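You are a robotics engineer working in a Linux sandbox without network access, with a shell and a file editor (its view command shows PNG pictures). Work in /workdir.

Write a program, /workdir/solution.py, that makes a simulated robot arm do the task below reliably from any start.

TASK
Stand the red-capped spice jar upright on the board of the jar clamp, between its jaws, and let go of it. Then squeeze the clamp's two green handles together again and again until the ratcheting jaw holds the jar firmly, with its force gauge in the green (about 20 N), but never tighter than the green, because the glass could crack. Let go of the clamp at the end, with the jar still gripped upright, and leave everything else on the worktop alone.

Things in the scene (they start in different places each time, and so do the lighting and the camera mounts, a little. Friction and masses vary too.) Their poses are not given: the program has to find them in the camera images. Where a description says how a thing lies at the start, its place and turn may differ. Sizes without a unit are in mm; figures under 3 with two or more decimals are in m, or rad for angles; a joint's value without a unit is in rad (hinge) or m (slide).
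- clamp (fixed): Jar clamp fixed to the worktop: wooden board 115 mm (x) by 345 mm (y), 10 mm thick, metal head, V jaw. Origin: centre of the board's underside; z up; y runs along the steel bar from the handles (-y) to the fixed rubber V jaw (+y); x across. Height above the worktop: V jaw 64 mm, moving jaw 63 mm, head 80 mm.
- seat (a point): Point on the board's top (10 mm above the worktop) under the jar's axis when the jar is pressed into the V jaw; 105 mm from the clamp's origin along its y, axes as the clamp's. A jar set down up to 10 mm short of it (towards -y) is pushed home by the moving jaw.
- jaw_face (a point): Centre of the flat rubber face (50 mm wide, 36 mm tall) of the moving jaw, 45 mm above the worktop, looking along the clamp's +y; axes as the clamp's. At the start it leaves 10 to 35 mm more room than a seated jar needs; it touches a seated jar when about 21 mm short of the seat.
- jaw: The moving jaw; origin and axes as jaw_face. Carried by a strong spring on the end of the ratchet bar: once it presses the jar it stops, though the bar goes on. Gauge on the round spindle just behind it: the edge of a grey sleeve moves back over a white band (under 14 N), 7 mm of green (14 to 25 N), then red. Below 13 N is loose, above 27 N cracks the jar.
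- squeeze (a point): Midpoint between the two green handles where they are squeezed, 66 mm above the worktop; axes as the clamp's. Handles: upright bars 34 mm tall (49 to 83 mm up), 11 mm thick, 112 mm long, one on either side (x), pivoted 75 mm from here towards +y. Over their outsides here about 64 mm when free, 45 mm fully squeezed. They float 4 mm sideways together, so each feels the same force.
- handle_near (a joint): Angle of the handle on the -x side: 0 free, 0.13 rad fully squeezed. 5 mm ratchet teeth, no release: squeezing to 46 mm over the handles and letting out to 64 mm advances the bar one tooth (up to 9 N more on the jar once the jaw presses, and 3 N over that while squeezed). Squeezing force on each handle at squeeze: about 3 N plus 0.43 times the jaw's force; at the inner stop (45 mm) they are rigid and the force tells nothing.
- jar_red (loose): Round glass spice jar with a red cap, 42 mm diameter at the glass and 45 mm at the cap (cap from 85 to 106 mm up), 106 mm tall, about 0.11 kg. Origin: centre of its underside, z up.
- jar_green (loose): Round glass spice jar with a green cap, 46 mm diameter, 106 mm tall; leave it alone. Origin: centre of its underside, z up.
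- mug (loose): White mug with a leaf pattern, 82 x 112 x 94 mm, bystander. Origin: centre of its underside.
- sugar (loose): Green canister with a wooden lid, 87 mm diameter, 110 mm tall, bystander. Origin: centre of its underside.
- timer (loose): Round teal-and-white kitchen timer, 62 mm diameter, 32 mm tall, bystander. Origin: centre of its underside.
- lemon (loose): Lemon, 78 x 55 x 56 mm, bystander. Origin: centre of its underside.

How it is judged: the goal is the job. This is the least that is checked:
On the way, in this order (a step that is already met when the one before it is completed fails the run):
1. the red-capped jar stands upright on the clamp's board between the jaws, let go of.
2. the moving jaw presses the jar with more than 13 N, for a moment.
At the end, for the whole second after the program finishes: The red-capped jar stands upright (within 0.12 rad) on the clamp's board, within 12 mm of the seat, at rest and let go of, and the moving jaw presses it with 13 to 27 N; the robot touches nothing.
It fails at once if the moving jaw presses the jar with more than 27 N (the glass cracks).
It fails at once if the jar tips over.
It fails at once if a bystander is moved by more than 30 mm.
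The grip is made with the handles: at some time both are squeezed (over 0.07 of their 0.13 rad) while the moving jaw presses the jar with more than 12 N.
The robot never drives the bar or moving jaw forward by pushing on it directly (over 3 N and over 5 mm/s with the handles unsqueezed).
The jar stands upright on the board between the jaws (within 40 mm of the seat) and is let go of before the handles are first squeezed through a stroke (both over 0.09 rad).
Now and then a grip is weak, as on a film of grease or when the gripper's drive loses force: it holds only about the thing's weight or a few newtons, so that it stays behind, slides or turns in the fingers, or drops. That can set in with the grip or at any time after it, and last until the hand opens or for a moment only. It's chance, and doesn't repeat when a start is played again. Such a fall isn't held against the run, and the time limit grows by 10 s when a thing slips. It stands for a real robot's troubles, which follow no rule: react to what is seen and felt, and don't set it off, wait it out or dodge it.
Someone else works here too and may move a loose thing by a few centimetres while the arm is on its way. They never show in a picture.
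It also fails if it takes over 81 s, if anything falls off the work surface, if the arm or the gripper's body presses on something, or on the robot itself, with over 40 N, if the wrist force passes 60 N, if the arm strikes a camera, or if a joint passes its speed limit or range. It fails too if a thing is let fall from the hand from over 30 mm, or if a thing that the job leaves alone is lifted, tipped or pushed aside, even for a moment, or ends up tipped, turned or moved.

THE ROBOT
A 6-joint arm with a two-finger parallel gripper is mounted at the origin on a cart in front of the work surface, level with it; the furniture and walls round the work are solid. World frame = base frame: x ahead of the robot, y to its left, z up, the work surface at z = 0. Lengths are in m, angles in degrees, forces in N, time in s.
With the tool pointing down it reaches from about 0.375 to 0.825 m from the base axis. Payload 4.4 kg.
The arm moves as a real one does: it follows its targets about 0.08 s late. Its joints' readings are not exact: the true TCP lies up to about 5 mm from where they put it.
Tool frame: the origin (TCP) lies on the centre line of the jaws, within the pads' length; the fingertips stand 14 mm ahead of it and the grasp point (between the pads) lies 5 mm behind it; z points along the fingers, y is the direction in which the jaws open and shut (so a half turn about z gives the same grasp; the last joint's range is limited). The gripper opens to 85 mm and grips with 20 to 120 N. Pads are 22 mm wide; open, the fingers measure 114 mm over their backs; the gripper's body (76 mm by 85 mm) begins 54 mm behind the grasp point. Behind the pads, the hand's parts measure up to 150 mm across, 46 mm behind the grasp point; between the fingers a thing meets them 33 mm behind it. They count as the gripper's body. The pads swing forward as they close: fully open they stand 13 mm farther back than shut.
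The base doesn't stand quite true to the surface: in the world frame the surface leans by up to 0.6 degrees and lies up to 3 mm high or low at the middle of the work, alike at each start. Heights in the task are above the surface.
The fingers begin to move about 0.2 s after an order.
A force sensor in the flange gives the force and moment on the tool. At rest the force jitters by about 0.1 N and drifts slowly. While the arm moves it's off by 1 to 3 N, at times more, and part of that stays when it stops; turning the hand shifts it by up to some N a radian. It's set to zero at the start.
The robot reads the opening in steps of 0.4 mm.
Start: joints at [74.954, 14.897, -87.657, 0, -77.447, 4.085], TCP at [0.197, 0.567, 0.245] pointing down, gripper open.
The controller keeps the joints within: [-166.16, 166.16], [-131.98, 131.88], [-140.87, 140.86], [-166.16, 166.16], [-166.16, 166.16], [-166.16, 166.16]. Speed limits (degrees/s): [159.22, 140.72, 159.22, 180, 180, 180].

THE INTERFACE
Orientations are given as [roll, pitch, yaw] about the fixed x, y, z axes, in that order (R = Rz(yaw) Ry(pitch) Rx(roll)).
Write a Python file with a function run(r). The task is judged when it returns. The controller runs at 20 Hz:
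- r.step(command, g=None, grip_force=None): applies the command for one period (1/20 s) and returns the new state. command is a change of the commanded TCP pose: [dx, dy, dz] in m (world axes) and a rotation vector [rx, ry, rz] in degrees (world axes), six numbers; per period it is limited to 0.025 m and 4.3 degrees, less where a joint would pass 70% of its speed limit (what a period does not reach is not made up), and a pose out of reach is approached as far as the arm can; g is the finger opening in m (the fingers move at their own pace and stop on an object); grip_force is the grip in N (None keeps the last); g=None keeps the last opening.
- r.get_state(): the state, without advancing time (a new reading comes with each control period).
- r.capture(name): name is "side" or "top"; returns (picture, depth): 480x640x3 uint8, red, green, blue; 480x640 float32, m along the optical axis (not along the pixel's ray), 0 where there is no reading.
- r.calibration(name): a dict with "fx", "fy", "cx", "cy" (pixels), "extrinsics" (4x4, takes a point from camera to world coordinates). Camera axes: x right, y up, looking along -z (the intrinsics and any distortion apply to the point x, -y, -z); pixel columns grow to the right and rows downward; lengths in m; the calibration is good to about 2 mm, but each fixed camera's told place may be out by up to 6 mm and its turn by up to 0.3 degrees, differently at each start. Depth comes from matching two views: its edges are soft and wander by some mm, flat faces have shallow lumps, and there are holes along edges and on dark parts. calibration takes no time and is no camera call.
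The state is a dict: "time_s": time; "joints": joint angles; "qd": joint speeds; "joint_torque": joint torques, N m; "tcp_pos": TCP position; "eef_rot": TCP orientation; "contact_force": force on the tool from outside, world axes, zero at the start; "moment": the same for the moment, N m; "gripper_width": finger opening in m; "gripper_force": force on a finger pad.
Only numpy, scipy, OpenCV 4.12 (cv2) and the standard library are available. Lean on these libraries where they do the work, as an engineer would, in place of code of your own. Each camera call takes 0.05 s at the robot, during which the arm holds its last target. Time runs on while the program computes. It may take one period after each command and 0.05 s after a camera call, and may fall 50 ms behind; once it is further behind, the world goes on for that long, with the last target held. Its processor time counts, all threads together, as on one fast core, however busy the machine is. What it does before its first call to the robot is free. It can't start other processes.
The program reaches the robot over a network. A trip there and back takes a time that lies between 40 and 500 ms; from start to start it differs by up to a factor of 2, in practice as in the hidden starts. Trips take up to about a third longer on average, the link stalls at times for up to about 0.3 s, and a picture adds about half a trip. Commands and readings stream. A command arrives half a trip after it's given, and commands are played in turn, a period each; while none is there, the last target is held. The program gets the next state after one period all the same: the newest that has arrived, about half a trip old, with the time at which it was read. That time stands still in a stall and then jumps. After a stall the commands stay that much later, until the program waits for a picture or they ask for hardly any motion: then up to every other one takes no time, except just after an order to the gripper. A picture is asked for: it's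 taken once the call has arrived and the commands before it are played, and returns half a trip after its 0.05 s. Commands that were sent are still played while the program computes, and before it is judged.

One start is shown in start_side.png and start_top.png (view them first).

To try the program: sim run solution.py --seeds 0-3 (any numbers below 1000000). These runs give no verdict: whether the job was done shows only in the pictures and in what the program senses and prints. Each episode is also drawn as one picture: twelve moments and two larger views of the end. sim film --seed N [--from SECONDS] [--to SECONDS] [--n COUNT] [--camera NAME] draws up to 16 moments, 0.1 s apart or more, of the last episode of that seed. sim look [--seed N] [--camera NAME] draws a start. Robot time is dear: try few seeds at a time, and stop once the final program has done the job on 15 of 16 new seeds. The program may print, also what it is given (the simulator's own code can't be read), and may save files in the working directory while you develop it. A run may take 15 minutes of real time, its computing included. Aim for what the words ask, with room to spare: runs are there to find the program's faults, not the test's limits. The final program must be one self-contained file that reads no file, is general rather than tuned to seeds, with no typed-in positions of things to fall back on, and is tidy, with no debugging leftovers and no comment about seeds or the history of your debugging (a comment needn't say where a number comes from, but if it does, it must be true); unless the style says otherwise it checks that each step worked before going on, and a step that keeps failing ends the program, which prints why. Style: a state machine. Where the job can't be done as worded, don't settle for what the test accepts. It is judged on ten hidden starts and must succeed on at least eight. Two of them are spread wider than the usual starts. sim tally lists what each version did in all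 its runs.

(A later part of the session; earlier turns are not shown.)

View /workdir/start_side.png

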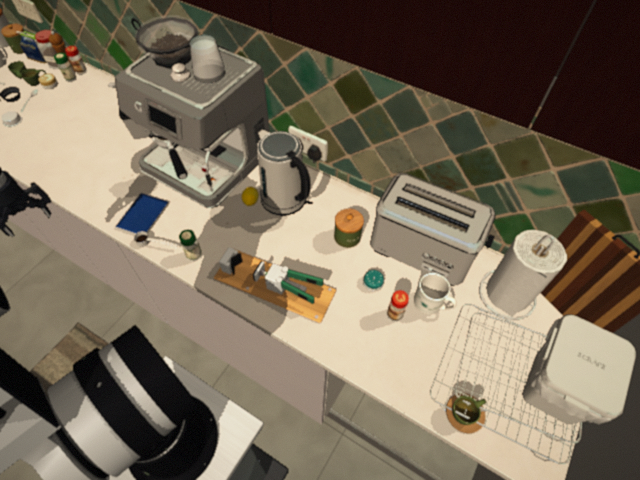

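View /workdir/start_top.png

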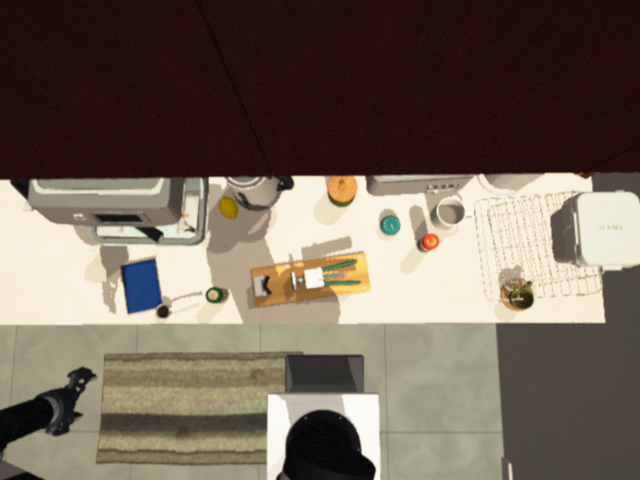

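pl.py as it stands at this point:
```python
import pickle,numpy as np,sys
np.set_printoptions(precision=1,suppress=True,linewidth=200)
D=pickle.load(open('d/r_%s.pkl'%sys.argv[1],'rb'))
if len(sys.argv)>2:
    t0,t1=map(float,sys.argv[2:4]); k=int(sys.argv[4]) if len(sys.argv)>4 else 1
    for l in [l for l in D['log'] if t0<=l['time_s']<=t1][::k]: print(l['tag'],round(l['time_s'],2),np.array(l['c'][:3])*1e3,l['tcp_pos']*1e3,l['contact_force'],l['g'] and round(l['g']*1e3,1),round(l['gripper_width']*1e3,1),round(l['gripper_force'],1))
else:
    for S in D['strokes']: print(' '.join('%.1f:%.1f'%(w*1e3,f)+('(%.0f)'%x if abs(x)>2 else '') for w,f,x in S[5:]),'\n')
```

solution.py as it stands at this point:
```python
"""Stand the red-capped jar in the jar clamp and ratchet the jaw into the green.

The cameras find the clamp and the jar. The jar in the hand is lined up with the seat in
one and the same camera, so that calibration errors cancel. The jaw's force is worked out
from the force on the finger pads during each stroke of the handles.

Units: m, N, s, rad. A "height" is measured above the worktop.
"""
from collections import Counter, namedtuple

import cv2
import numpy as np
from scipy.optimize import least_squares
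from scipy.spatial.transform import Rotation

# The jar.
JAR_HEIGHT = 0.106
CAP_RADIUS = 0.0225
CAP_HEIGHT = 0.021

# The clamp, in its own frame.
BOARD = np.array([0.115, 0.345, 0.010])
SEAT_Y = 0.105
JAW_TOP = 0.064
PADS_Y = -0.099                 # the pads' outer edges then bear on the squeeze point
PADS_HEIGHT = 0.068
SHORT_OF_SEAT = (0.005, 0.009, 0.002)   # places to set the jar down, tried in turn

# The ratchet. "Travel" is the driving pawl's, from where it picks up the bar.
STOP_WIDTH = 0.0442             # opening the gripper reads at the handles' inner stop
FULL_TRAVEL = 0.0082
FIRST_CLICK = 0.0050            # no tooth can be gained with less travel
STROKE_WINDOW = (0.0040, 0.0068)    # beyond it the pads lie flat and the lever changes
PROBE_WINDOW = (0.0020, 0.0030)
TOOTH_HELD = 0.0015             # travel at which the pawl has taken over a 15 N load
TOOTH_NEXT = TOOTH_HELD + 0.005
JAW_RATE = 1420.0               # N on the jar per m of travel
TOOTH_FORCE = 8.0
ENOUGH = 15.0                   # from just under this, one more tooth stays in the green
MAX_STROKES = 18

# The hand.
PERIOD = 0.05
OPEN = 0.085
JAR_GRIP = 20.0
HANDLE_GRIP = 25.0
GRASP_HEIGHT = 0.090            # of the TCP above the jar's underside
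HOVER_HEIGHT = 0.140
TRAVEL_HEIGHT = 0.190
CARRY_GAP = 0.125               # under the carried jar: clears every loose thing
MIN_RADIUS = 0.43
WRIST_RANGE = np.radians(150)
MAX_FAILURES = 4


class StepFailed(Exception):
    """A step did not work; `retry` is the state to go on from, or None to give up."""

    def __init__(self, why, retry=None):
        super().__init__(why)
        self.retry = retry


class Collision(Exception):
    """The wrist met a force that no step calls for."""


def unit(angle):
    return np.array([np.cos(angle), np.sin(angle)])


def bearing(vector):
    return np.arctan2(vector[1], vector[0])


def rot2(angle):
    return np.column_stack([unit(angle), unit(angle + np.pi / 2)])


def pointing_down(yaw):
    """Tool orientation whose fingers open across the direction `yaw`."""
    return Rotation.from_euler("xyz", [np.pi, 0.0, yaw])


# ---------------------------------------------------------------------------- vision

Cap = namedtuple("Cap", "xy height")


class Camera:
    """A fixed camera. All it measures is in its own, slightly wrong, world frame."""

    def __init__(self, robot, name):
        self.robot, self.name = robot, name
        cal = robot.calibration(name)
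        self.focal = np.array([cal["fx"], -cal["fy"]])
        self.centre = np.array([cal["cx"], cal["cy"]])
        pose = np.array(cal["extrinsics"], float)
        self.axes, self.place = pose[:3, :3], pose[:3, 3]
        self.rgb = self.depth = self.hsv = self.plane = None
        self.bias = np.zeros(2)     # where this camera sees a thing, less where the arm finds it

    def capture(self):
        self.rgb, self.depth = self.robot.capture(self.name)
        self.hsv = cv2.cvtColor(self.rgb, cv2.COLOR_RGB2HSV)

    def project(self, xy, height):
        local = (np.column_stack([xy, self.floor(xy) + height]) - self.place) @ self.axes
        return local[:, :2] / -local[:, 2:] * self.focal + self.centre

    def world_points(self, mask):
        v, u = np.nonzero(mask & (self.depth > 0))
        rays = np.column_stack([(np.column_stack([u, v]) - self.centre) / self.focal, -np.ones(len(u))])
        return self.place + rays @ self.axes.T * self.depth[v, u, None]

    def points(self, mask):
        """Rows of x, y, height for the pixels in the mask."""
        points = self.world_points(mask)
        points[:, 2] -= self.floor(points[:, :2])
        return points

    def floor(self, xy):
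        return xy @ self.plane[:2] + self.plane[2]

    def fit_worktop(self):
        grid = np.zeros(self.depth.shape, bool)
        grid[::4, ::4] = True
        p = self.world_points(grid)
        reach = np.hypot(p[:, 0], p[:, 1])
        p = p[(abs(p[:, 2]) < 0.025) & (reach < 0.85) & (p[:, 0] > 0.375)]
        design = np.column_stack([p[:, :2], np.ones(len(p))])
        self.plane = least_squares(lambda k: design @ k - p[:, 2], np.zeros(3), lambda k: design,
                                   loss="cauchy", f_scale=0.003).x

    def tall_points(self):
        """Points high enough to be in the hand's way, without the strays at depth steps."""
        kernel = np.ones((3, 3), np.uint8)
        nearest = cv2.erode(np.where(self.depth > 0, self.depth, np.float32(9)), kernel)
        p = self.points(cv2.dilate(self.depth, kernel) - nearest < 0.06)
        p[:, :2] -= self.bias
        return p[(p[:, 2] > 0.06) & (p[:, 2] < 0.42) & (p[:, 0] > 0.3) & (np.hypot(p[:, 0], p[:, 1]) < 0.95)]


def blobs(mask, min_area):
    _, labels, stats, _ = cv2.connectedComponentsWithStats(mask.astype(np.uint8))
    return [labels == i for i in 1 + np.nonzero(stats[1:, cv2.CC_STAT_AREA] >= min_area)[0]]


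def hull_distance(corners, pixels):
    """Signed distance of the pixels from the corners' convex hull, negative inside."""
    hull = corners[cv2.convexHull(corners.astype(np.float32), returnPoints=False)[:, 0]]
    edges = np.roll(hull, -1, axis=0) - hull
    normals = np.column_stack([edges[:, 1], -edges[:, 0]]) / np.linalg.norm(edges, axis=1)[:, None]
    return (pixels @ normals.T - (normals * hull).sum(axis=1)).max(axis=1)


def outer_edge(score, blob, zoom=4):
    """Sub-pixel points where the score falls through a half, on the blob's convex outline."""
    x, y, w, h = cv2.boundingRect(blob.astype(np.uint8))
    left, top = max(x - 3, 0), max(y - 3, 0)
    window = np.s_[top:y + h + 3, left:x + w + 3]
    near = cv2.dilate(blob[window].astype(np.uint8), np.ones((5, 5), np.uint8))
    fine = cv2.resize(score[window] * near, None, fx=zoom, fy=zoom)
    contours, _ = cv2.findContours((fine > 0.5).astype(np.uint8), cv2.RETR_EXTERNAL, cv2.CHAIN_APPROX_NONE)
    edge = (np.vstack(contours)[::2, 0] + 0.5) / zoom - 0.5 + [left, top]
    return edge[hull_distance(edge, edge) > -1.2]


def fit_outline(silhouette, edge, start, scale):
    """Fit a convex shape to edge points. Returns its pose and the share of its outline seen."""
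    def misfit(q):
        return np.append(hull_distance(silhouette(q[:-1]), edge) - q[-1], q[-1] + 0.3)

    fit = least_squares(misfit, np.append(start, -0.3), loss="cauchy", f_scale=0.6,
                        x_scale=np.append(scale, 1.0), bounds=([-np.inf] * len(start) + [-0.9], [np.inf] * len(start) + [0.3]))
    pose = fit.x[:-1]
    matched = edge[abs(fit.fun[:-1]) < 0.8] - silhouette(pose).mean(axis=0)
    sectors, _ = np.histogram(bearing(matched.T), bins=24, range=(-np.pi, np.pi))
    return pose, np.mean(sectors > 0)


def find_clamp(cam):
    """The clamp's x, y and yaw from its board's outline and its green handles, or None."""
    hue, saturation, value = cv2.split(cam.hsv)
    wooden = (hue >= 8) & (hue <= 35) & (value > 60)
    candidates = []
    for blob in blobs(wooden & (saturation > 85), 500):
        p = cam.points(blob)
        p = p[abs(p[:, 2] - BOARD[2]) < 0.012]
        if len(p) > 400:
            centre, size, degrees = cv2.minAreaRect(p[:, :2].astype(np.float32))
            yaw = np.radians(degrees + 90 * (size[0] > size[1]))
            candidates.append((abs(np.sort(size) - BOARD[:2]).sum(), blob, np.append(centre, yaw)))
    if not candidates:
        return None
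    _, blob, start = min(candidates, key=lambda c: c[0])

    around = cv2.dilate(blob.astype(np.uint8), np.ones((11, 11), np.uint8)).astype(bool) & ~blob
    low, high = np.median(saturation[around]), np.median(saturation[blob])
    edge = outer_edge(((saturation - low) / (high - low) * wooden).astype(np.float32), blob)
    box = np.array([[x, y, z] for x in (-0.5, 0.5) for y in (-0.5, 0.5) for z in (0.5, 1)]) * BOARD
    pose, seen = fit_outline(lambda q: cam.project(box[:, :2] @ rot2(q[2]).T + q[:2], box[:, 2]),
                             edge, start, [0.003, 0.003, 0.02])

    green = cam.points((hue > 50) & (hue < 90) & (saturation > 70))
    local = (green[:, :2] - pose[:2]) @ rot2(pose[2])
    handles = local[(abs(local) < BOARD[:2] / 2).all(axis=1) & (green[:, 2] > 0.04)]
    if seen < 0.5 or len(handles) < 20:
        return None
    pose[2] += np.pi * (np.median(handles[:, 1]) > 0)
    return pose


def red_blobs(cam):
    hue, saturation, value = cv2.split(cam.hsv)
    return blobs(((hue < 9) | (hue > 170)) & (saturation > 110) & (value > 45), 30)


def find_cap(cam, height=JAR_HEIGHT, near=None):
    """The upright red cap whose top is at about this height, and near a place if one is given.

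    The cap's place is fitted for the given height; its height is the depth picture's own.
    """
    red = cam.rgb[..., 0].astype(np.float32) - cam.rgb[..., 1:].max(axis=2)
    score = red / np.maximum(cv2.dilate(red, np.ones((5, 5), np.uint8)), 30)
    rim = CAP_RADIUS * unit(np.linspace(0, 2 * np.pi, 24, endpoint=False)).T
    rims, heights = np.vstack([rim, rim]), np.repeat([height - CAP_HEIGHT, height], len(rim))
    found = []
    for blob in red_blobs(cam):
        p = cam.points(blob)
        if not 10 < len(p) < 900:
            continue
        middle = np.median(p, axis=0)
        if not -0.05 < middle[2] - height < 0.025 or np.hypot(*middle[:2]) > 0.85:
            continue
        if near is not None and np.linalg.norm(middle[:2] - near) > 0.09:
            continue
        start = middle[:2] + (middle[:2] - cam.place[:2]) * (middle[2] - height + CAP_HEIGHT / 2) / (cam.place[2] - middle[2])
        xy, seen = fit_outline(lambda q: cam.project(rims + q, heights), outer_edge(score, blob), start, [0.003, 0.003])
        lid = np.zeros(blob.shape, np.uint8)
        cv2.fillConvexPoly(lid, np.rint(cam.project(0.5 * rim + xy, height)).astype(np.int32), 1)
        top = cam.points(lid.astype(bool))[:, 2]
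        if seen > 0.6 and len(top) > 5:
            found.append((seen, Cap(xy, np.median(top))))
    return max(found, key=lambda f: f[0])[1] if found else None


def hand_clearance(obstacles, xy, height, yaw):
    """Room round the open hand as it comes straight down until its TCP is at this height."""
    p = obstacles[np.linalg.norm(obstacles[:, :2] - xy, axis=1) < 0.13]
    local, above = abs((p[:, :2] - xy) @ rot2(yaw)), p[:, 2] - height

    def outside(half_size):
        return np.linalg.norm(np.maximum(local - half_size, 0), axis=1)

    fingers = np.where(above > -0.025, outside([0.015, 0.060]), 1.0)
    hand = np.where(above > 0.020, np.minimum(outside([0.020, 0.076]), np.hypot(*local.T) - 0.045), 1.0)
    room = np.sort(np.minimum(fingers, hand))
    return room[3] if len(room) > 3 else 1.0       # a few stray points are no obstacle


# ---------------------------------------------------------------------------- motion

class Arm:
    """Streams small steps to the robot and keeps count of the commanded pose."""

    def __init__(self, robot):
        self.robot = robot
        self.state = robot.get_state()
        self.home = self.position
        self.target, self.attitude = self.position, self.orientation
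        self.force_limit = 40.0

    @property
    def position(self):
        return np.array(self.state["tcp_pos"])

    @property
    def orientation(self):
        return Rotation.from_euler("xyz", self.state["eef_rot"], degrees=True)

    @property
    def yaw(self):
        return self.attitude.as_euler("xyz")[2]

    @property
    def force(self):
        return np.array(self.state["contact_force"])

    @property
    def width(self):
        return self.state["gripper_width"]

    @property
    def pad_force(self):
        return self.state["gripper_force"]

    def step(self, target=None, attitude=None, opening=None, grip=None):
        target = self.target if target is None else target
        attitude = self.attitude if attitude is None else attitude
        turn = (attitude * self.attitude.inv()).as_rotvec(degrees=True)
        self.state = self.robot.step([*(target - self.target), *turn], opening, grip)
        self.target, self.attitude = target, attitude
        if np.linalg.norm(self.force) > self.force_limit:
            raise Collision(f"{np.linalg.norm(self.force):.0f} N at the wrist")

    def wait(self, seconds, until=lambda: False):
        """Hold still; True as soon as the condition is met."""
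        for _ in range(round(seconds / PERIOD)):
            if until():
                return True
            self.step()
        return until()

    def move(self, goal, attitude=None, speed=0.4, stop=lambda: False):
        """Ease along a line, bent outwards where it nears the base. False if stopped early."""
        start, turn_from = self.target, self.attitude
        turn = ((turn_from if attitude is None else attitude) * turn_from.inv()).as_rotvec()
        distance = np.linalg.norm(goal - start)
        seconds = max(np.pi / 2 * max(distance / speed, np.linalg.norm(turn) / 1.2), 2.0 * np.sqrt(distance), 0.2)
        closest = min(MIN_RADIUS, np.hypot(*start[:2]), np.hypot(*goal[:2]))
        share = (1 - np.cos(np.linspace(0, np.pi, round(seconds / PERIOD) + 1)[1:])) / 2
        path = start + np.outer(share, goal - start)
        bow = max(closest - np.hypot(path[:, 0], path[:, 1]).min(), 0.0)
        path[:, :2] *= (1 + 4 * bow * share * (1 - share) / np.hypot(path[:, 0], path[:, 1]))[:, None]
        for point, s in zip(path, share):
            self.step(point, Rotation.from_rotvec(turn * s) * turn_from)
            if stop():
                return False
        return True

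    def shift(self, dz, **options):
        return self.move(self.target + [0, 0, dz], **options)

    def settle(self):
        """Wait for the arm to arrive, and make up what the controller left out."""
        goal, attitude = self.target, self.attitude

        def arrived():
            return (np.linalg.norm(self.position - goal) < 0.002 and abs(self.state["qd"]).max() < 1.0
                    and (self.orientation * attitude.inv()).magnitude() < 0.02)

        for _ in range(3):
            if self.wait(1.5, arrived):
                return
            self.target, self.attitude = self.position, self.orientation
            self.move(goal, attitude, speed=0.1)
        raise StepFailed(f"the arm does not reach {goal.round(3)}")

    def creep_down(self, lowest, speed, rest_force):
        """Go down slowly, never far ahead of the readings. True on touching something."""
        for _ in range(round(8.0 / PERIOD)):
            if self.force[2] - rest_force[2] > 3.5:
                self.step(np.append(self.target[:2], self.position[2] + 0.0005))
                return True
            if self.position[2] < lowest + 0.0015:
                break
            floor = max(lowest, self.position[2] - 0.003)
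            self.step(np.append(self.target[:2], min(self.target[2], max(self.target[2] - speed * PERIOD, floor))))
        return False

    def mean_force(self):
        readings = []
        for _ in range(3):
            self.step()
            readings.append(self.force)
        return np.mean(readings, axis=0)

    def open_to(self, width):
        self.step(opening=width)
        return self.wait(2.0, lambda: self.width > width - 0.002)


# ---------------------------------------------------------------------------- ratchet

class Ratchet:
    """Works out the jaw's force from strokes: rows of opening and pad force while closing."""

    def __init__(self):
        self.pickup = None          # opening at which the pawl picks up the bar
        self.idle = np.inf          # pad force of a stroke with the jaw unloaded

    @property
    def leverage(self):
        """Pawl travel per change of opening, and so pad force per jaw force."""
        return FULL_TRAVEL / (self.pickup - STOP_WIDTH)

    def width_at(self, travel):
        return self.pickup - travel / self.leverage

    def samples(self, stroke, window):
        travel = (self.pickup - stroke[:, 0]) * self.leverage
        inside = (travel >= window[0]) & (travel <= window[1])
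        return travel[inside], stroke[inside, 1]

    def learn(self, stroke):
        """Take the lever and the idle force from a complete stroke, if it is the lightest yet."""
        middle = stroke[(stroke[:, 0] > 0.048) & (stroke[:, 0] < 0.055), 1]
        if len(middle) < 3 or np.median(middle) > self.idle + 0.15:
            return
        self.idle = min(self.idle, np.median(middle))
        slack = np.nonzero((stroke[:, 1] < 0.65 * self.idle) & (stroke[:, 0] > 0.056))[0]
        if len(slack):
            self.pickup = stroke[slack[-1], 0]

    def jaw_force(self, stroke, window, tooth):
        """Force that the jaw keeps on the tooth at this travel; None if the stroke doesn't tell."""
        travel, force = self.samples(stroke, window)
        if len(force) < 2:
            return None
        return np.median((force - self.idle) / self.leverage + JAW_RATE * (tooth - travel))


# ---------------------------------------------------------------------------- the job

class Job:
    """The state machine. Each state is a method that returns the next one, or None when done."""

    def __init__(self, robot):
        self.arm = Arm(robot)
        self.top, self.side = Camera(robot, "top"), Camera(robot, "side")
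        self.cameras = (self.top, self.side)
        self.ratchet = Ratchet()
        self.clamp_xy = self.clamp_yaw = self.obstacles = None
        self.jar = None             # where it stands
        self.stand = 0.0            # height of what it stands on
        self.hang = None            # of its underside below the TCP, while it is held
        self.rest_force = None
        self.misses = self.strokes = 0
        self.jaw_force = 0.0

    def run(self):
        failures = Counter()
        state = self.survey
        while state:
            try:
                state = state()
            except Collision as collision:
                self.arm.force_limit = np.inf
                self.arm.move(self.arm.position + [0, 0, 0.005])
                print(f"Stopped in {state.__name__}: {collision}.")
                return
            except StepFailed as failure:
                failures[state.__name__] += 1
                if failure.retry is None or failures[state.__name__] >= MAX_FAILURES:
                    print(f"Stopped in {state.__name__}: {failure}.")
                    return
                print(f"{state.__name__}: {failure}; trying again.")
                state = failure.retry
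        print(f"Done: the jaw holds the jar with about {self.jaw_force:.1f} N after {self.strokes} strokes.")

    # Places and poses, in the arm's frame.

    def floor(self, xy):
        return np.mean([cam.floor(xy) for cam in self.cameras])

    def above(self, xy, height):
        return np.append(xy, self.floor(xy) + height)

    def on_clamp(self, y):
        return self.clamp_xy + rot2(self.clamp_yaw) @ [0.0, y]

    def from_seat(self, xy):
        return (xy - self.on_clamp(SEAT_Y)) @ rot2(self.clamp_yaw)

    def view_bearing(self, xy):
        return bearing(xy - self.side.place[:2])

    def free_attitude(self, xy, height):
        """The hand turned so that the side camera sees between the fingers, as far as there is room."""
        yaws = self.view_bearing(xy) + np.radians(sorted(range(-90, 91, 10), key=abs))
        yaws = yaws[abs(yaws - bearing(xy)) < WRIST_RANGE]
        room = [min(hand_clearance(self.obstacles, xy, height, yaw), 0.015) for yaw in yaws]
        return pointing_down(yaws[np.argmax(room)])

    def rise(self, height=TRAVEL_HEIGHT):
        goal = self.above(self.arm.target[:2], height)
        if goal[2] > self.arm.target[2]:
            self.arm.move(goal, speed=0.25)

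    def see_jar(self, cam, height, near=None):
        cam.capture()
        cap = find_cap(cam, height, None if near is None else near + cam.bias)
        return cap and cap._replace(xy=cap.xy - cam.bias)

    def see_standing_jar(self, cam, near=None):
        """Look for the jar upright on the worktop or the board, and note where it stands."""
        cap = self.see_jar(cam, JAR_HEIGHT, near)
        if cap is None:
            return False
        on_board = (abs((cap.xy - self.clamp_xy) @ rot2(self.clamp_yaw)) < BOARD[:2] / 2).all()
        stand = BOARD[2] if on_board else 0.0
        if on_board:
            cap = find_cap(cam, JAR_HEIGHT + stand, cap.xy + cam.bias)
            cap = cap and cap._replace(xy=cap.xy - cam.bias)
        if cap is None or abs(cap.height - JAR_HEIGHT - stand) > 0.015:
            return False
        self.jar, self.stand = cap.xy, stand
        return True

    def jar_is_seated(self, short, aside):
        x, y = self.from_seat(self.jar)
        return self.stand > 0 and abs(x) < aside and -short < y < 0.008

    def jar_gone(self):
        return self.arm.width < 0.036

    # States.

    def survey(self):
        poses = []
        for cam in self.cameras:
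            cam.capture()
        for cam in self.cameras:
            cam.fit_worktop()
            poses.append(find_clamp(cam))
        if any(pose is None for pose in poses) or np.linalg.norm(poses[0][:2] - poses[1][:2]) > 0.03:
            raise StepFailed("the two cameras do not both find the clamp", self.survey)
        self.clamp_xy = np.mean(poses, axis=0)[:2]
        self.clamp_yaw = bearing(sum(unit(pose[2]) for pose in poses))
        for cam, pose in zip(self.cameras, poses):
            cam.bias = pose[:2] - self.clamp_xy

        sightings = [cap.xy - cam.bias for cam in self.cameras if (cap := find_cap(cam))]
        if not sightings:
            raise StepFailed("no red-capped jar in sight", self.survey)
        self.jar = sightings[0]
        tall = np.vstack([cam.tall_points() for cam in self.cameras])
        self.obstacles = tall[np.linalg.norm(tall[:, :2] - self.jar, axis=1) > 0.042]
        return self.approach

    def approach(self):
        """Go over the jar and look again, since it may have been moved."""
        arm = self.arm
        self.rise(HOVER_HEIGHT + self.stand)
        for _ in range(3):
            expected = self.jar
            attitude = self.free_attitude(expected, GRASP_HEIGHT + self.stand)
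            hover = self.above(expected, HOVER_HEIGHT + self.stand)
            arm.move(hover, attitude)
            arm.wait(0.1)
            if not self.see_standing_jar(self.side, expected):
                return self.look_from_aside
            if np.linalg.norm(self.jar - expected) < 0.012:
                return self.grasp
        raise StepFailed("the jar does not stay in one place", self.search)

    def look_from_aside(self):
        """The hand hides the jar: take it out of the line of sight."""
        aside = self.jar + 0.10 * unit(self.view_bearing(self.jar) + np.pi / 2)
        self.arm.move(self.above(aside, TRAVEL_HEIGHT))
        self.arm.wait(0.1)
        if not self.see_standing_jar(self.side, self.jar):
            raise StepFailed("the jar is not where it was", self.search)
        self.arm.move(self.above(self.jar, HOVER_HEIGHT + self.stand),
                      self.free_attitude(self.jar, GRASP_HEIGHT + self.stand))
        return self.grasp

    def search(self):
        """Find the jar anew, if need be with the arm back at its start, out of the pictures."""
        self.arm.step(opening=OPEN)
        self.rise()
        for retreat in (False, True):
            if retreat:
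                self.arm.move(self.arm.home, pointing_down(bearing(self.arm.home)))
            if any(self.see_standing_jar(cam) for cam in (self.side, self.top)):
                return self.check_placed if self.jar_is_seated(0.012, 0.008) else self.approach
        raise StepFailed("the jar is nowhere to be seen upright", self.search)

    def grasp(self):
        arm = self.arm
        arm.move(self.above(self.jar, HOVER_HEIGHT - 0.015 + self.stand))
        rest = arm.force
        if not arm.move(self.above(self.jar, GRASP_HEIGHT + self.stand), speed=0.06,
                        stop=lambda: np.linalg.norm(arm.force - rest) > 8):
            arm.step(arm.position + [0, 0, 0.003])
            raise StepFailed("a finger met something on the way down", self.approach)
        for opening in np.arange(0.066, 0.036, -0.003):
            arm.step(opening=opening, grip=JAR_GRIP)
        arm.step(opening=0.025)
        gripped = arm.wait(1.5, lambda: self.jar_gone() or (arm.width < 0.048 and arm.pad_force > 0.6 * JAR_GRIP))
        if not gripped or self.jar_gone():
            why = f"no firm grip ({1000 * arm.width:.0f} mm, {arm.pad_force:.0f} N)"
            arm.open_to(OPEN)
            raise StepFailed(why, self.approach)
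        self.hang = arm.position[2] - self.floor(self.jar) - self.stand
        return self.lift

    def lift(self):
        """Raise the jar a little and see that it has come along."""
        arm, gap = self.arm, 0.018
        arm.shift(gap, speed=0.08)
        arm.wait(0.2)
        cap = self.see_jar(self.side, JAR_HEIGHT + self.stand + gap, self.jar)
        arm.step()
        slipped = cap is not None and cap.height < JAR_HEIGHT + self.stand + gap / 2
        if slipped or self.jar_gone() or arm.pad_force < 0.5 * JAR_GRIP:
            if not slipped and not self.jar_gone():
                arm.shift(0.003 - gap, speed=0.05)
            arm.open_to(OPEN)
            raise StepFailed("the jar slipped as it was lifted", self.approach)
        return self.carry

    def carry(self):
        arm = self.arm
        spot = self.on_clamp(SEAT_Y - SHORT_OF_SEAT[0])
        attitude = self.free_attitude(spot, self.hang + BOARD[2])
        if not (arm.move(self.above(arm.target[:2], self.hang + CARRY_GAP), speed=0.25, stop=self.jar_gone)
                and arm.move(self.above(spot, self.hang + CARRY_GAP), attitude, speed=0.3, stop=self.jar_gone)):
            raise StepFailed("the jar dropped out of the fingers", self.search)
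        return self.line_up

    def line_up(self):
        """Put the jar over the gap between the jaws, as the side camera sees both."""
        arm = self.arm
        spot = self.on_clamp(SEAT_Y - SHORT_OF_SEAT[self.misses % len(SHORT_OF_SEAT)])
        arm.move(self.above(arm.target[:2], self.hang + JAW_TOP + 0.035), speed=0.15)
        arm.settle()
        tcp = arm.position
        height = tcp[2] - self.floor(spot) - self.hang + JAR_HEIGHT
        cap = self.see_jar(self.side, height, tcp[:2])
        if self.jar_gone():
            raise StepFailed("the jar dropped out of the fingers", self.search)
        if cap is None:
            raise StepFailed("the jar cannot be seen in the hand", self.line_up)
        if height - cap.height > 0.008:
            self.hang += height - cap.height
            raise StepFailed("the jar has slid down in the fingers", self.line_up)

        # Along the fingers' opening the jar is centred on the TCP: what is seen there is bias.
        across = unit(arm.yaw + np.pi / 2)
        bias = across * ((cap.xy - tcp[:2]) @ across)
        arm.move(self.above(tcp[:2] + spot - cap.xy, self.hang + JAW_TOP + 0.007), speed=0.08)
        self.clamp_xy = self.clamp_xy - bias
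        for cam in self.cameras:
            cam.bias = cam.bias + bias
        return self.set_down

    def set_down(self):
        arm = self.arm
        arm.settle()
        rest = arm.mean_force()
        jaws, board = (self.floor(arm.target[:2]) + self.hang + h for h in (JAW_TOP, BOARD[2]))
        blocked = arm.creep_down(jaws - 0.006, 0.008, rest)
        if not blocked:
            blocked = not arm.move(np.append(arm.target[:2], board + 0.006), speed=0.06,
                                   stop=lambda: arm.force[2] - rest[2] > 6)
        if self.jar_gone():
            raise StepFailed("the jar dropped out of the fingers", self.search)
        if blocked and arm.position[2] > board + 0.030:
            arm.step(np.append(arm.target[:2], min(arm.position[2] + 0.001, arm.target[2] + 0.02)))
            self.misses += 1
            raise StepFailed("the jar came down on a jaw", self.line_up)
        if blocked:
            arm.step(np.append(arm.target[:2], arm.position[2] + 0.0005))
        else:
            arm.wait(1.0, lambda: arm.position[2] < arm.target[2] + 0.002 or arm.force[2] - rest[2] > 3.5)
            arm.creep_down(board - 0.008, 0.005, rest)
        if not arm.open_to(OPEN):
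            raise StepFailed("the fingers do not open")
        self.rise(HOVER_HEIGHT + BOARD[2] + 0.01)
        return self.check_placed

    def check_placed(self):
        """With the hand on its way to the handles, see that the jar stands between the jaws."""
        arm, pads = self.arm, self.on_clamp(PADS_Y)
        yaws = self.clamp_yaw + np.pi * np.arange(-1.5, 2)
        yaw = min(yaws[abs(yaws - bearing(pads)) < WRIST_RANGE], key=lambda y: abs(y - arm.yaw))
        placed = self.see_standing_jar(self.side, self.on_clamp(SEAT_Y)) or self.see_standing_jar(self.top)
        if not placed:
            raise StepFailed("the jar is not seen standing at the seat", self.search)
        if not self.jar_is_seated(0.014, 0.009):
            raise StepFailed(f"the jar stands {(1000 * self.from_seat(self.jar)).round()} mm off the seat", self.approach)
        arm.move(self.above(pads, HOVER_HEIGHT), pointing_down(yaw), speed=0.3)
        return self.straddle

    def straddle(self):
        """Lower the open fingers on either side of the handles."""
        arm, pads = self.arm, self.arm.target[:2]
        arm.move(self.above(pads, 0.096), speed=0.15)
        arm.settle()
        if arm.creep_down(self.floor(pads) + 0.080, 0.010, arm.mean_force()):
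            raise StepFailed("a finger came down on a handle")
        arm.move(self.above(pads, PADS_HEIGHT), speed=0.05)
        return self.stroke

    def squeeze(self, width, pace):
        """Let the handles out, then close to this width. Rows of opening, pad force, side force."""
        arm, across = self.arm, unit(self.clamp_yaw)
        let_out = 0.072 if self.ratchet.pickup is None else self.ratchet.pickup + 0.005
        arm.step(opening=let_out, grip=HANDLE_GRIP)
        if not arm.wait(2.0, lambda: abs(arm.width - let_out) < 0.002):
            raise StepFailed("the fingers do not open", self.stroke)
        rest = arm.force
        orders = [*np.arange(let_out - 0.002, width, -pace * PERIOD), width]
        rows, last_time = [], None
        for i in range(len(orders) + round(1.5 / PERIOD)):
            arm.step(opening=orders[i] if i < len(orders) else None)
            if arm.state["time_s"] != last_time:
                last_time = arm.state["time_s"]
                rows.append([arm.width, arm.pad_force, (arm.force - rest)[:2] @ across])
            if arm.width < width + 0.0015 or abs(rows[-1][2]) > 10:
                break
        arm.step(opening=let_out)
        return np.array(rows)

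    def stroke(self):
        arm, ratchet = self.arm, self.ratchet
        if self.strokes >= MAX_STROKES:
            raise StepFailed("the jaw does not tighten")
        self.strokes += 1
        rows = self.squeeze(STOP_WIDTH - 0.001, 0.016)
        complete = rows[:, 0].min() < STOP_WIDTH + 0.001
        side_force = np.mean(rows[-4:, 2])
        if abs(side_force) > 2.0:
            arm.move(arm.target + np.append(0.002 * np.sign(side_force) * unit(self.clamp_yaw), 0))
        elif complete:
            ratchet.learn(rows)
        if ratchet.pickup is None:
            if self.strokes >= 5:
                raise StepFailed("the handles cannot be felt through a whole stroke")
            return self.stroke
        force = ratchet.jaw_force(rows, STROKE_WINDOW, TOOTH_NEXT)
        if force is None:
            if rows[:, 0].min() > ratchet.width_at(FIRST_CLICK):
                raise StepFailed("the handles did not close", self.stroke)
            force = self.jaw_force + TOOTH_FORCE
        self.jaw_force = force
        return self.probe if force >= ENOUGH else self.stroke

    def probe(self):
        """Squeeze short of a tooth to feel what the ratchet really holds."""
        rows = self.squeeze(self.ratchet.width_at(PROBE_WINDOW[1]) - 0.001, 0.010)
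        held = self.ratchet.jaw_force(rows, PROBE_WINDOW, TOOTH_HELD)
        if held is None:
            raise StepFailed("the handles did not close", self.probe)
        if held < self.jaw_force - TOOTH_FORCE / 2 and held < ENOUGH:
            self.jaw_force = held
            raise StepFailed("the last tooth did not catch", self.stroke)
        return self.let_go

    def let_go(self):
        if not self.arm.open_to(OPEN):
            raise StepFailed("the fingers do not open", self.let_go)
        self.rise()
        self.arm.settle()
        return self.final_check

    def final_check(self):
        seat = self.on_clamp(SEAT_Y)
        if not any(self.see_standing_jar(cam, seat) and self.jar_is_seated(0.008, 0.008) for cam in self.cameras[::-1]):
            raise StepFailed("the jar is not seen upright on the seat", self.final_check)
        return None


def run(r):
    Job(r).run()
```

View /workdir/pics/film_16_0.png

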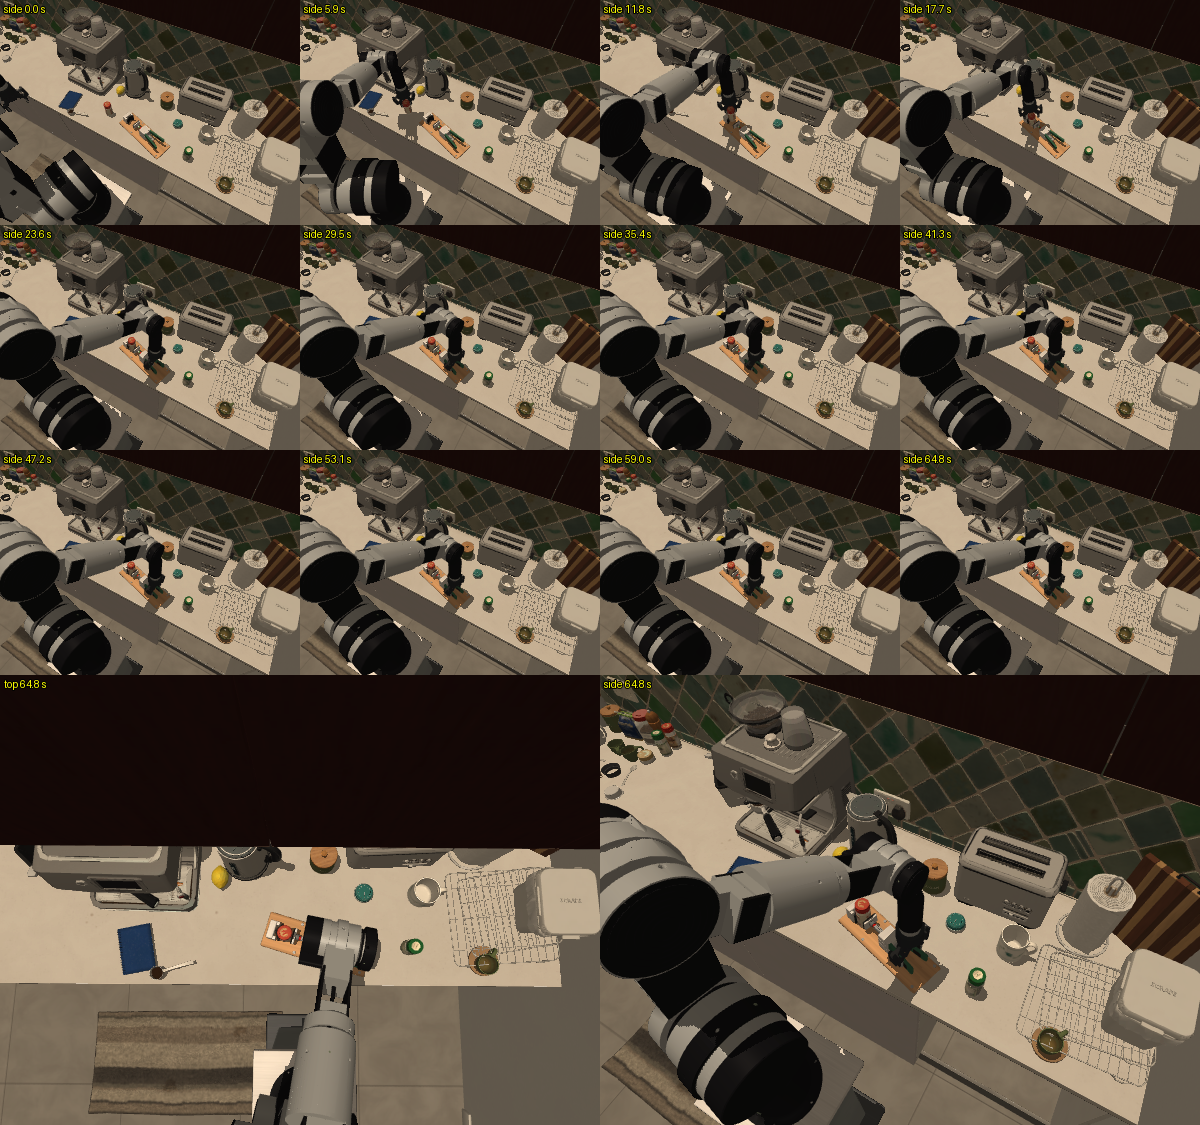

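```bash
cd /workdir; cat > caps.py <<'E'
import pickle,sys
import solution as S
from solution import *
np.set_printoptions(precision=1,suppress=True,linewidth=200)
class F:
    def __init__(s,D): s.D=D
    def calibration(s,n): return s.D['cal'][n]
    def capture(s,n): return s.p
last={}
of=S.fit_outline
def fo(sil,edge,*a):
    o=of(sil,edge,*a); last['x']=(sil(o[0]),edge,o[1]); return o
S.fit_outline=fo
rows=[]
for key in sys.argv[1:]:
    D=pickle.load(open('d/r_%s.pkl'%key,'rb')); f=F(D); cam=Camera(f,'side'); T=[]
    for tag,n,p,st in D['pics']:
        if n!='side':continue
        f.p=p;cam.capture()
        if tag=='survey': cam.fit_worktop(); continue
        if tag=='final_check': continue
        t=st['tcp_pos']; h={'lift':.124,'line_up':.205,'check_placed':.116}.get(tag,.106); last.clear()
        c=find_cap(cam,h,t[:2]); u=cam.project(t[None,:2],h-.01)[0].astype(int)-25
        a=cv2.resize(p[0][u[1]:u[1]+50,u[0]:u[0]+50,::-1],None,fx=6,fy=6,interpolation=cv2.INTER_LINEAR)
        a=(255*(a/255)**.7).astype(np.uint8)
        if last:
            s,e,seen=last['x']; cv2.polylines(a,[cv2.convexHull(((s-u+.5)*6).astype(np.int32))],True,(255,255,0))
            for q in ((e-u+.5)*6).astype(int): cv2.circle(a,tuple(q),1,(0,255,0))
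            tag+=' %.2f'%seen
        cv2.putText(a,tag,(5,20),0,.6,(255,0,255),2);T.append(a)
        print(key,tag,round(st['time_s'],2),t*1e3,c and (c.xy*1e3,round(c.height*1e3)))
    T=T[-5:]; rows.append(np.hstack(T+[np.zeros_like(T[0])]*(5-len(T))))
cv2.imwrite('a.png',np.vstack(rows))
E
python3 caps.py 4266_252 4263_145 4128_71; python3 pl.py 4263_145 11.5 22 5; python3 pl.py 4128_71 5 8 2
```

View /workdir/a.png

```text
4266_252 approach 1.00 3.12 [505.7 240.5 139.7] (array([500. , 240.4]), 102)
4266_252 lift 1.00 6.08 [506.8 241.2 111.2] (array([500.7, 246.9]), 128)
4266_252 line_up 1.00 9.42 [506.3  60.3 189.1] (array([499.9,  64.4]), 203)
4266_252 check_placed 0.92 18.74 [508.1  56.8 163.8] (array([500.6,  59.8]), 111)
4263_145 approach 1.00 4.83 [ 445.8 -282.   137.6] (array([ 448.5, -286.2]), 106)
4263_145 lift 0.58 7.8 [ 447.9 -280.5  109.3] None
4263_145 line_up 0.96 12.66 [573.3 174.8 183.8] (array([573.7, 174.9]), 209)
4263_145 check_placed 0.92 22.39 [575.5 168.4 160.5] (array([578.9, 162.8]), 115)
4128_71 approach 0.79 3.1 [547.8 321.9 140.4] (array([566.3, 321.4]), 104)
4128_71 approach 0.88 3.8 [569.6 320.  140.5] (array([566. , 321.4]), 103)
4128_71 lift 0.96 6.67 [566.1 318.8 110.1] (array([559.7, 319.8]), 114)
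4128_71 approach 0.75 8.25 [568.  320.6 146.6] (array([572.1, 317.4]), 104)
4128_71 lift 1.00 11.05 [573.1 314.6 112.6] (array([573. , 322.5]), 122)
4128_71 line_up 0.96 13.85 [558.1 170.9 189.6] (array([556., 176.]), 209)
4128_71 check_placed 0.88 22.16 [560.5 168.7 166.5] (array([557.6, 170.6]), 111)
line_up 11.53 [0. 0. 0.] [577.7 176.5 196.9] [-1.7 -1.9 -1.4] 25.0 44.6 20.3
line_up 11.78 [0. 0. 0.] [571.3 174.  179.8] [-2.5 -1.1 -2. ] 25.0 44.6 20.3
line_up 12.0 [0. 0. 0.] [571.6 174.1 179.8] [-2.3 -1.8 -1.8] 25.0 44.6 20.3
line_up 12.27 [0. 0. 0.] [572.4 174.4 182.4] [-2.6 -0.7 -1.5] 25.0 44.6 20.3
line_up 12.84 [ 0.  -1.  -3.8] [573.9 175.  184.4] [-3.1 -0.7 -1.3] 25.0 44.6 20.3
line_up 13.14 [ 0.  -0.4 -1.7] [579.  176.9 183.7] [-2.7 -0.1  0.3] 25.0 44.6 20.3
set_down 13.4 [0. 0. 0.] [573.7 168.9 158.5] [-2.7 -1.8 -1.7] 25.0 44.6 20.3
set_down 13.66 [0. 0. 0.] [572.3 167.2 152.8] [-2.4 -0.7 -0.9] 25.0 44.6 20.3
set_down 13.89 [0. 0. 0.] [572.2 167.2 152.8] [-2.1 -0.7 -1.3] 25.0 44.6 20.3
set_down 14.14 [0. 0. 0.] [572.8 167.4 154.6] [-2.7 -0.7 -0.9] 25.0 44.6 20.3
set_down 14.38 [ 0.   0.  -0.4] [573.  167.5 155.4] [-2.7 -0.6 -1.1] 25.0 44.6 20.3
set_down 14.62 [ 0.   0.  -0.4] [573.  167.5 155.4] [-2.6 -0.7 -1.5] 25.0 44.6 20.3
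set_down 14.89 [0. 0. 0.] [574.5 168.  155.4] [-2.6 -0.8 -1.5] 25.0 44.6 20.3
set_down 15.14 [0. 0. 0.] [574.8 168.1 155.4] [-2.9 -0.9 -1.2] 25.0 44.6 20.3
set_down 15.34 [ 0.   0.  -0.3] [574.6 168.1 154.7] [-2.6 -1.2 -1.8] 25.0 44.6 20.3
set_down 15.66 [ 0.   0.  -0.4] [574.2 167.9 152.9] [-3.2 -1.1 -1.5] 25.0 44.6 20.3
set_down 15.89 [ 0.   0.  -0.1] [575.  168.2 152.6] [-3.2 -0.9 -1.8] 25.0 44.6 20.3
set_down 16.16 [ 0.   0.  -0.2] [575.3 168.3 151.5] [-3.2 -1.2 -1.1] 25.0 44.6 20.3
set_down 16.41 [ 0.   0.  -0.4] [574.9 168.2 150.6] [-3.  -1.4 -0.8] 25.0 44.6 20.3
set_down 16.64 [ 0.   0.  -0.4] [573.6 168.  148.7] [-2.4 -0.6 -0.7] 25.0 44.6 20.3
set_down 16.9 [ 0.   0.  -0.4] [574.  168.3 147.3] [-2.3 -1.  -1.1] 25.0 44.6 20.3
set_down 17.15 [ 0.   0.  -0.4] [573.3 168.  145.5] [-2.4 -0.7 -0.8] 25.0 44.6 20.3
set_down 17.41 [0. 0. 0.] [574.2 168.4 144.6] [-2.6 -1.  -1.2] 25.0 44.6 20.3
set_down 17.65 [ 0.  0. -1.] [573.2 168.  142.3] [-2.6 -0.8 -1.2] 25.0 44.6 20.3
set_down 17.87 [ 0.   0.  -2.6] [573.2 168.  142.3] [-2.7 -0.7 -1. ] 25.0 44.6 20.3
set_down 18.15 [ 0.   0.  -2.9] [574.3 168.4 134.8] [-2.2 -0.9 -0.7] 25.0 44.6 20.3
set_down 18.39 [ 0.   0.  -1.8] [573.2 168.  119.2] [-1.6 -1.  -1.2] 25.0 44.6 20.3
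set_down 18.66 [0. 0. 0.] [573.5 168.1 106.5] [-2.1 -1.4 -0.9] 25.0 44.6 20.3
set_down 18.88 [ 0.   0.  -0.3] [573.2 168.  100.5] [-2.7 -1.3 -0.9] 25.0 44.6 20.3
set_down 19.15 [ 0.   0.  -0.3] [573.3 168.  100.2] [-2.4 -1.7 -1. ] 25.0 44.6 20.3
set_down 19.41 [ 0.   0.  -0.3] [574.3 168.4 100.2] [-2.  -1.4 -1.3] 25.0 44.6 20.3
set_down 19.66 [ 0.   0.  -0.3] [574.  168.3  99.1] [-3.5 -1.2 -0.6] 25.0 44.6 20.3
set_down 19.87 [ 0.   0.  -0.3] [573.3 167.6  97.1] [-2.6 -1.4 -1.5] 25.0 44.6 20.3
set_down 20.14 [ 0.   0.  -0.3] [573.9 167.8  96.6] [-3.  -1.2 -1.2] 25.0 44.6 20.3
set_down 20.39 [ 0.   0.  -0.3] [574.1 167.9  95.6] [-2.5 -1.1 -1.1] 25.0 44.6 20.3
set_down 20.65 [ 0.   0.  -0.3] [574.1 167.8  94.4] [-0.9 -3.2 11.5] 25.0 44.6 21.0
set_down 20.88 [0. 0. 0.] [574.7 168.   94.3] [-2.8 -2.7 15.6] 85.0 44.6 19.5
set_down 21.15 [0. 0. 0.] [574.7 168.   94.3] [-1.2 -4.  10.6] 85.0 44.6 18.9
set_down 21.38 [0. 0. 0.] [574.7 168.1  94.2] [-2.4 -1.4  0.3] 85.0 76.6 0.0
set_down 21.63 [0.  0.  8.4] [573.7 167.7  94.2] [-1.7 -1.3  0.6] 85.0 85.0 0.0
set_down 21.9 [0.  0.  4.3] [567.8 165.5  97.9] [-4.  -1.9 -1. ] 85.0 85.0 0.0
grasp 5.01 [0. 0. 0.] [564.9 317.   94.9] [-0.4 -1.2 -0.3] 66.0 85.3 0.0
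grasp 5.08 [0. 0. 0.] [565.9 317.7  94.8] [-0.3 -0.9 -0.2] 60.0 85.3 0.0
grasp 5.2 [0. 0. 0.] [566.8 318.2  93.4] [-0.5 -0.8 -0.2] 54.0 85.3 0.0
grasp 5.28 [0. 0. 0.] [566.1 317.8  91.8] [-0.4 -1.   0.4] 48.0 85.3 0.0
grasp 5.41 [0. 0. 0.] [565.6 317.5  90.6] [-0.9 -0.4  0.6] 42.0 85.3 0.0
grasp 5.5 [0. 0. 0.] [565.4 317.8  90.6] [-1.2 -1.   0.4] 36.0 74.3 0.0
grasp 5.59 [0. 0. 0.] [565.2 318.1  90.6] [-1.  -0.6  0.4] 25.0 61.3 0.0
grasp 5.7 [0. 0. 0.] [565.2 318.2  90.6] [-0.4 -1.1  0.8] 25.0 51.4 0.1
grasp 5.79 [0. 0. 0.] [565.2 318.2  90.6] [-0.9 -0.6  0.2] 25.0 45.3 0.0
lift 5.91 [0.  0.  0.9] [565.2 318.2  90.6] [ 0.6 -1.5  7.4] 25.0 43.8 20.1
lift 6.0 [0.  0.  3.6] [565.2 318.2  90.6] [ 0.5 -1.6  7.3] 25.0 43.8 20.1
lift 6.09 [0.  0.  3.6] [565.2 318.2  90.6] [ 0.2 -1.4  7.3] 25.0 43.8 20.1
lift 6.21 [0.  0.  0.9] [565.2 318.2  90.6] [ 0.4 -1.8  7.5] 25.0 43.8 20.1
lift 6.28 [0. 0. 0.] [565.2 318.2  90.6] [ 0.2 -1.6  6.2] 25.0 43.8 20.1
lift 6.4 [0. 0. 0.] [561.7 315.9  93.3] [-1.3 -1.4 -2.2] 25.0 43.8 20.5
lift 6.76 [0. 0. 0.] [566.2 318.9 110.5] [ 0.1 -1.2 -2.3] 85.0 43.8 20.5
lift 6.86 [0. 0. 0.] [566.  318.7 110.5] [-0.1 -1.  -1.7] 85.0 43.8 20.5
lift 6.97 [0. 0. 0.] [565.9 318.7 110.5] [-0.1 -1.1 -1.8] 85.0 43.8 20.5
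lift 7.06 [0. 0. 0.] [565.9 318.6 110.5] [-0.1 -1.  -0.3] 85.0 45.3 0.0
lift 7.16 [0. 0. 0.] [565.8 318.6 110.5] [ 0.1 -1.8 -0.1] 85.0 59.4 0.0
lift 7.25 [0. 0. 0.] [565.8 318.6 110.5] [-0.8 -1.1 -0.6] 85.0 72.4 0.0
lift 7.37 [0. 0. 0.] [565.8 318.6 110.5] [-0.7 -0.9  0.1] 85.0 85.0 0.0
approach 7.47 [0.  0.  4.4] [566.1 318.8 110.4] [-0.6 -0.9 -0.1] 85.0 85.0 0.0
approach 7.53 [0.  0.  7.1] [566.2 318.9 110.2] [-0.4 -1.3  0.1] 85.0 85.0 0.0
approach 7.67 [0.  0.  4.4] [563.7 317.3 111.1] [ 0.2 -0.8 -1.2] 85.0 85.0 0.0
approach 7.75 [0. 0. 0.] [562.  316.6 117.2] [-0.7 -1.1 -2.5] 85.0 85.0 0.0
approach 7.86 [0. 0. 0.] [564.3 318.1 133.6] [-2.3 -2.   0.3] 85.0 85.0 0.0
approach 7.94 [0. 0. 0.] [567.5 320.2 144.1] [-1.  -1.1  1. ] 85.0 85.0 0.0
```

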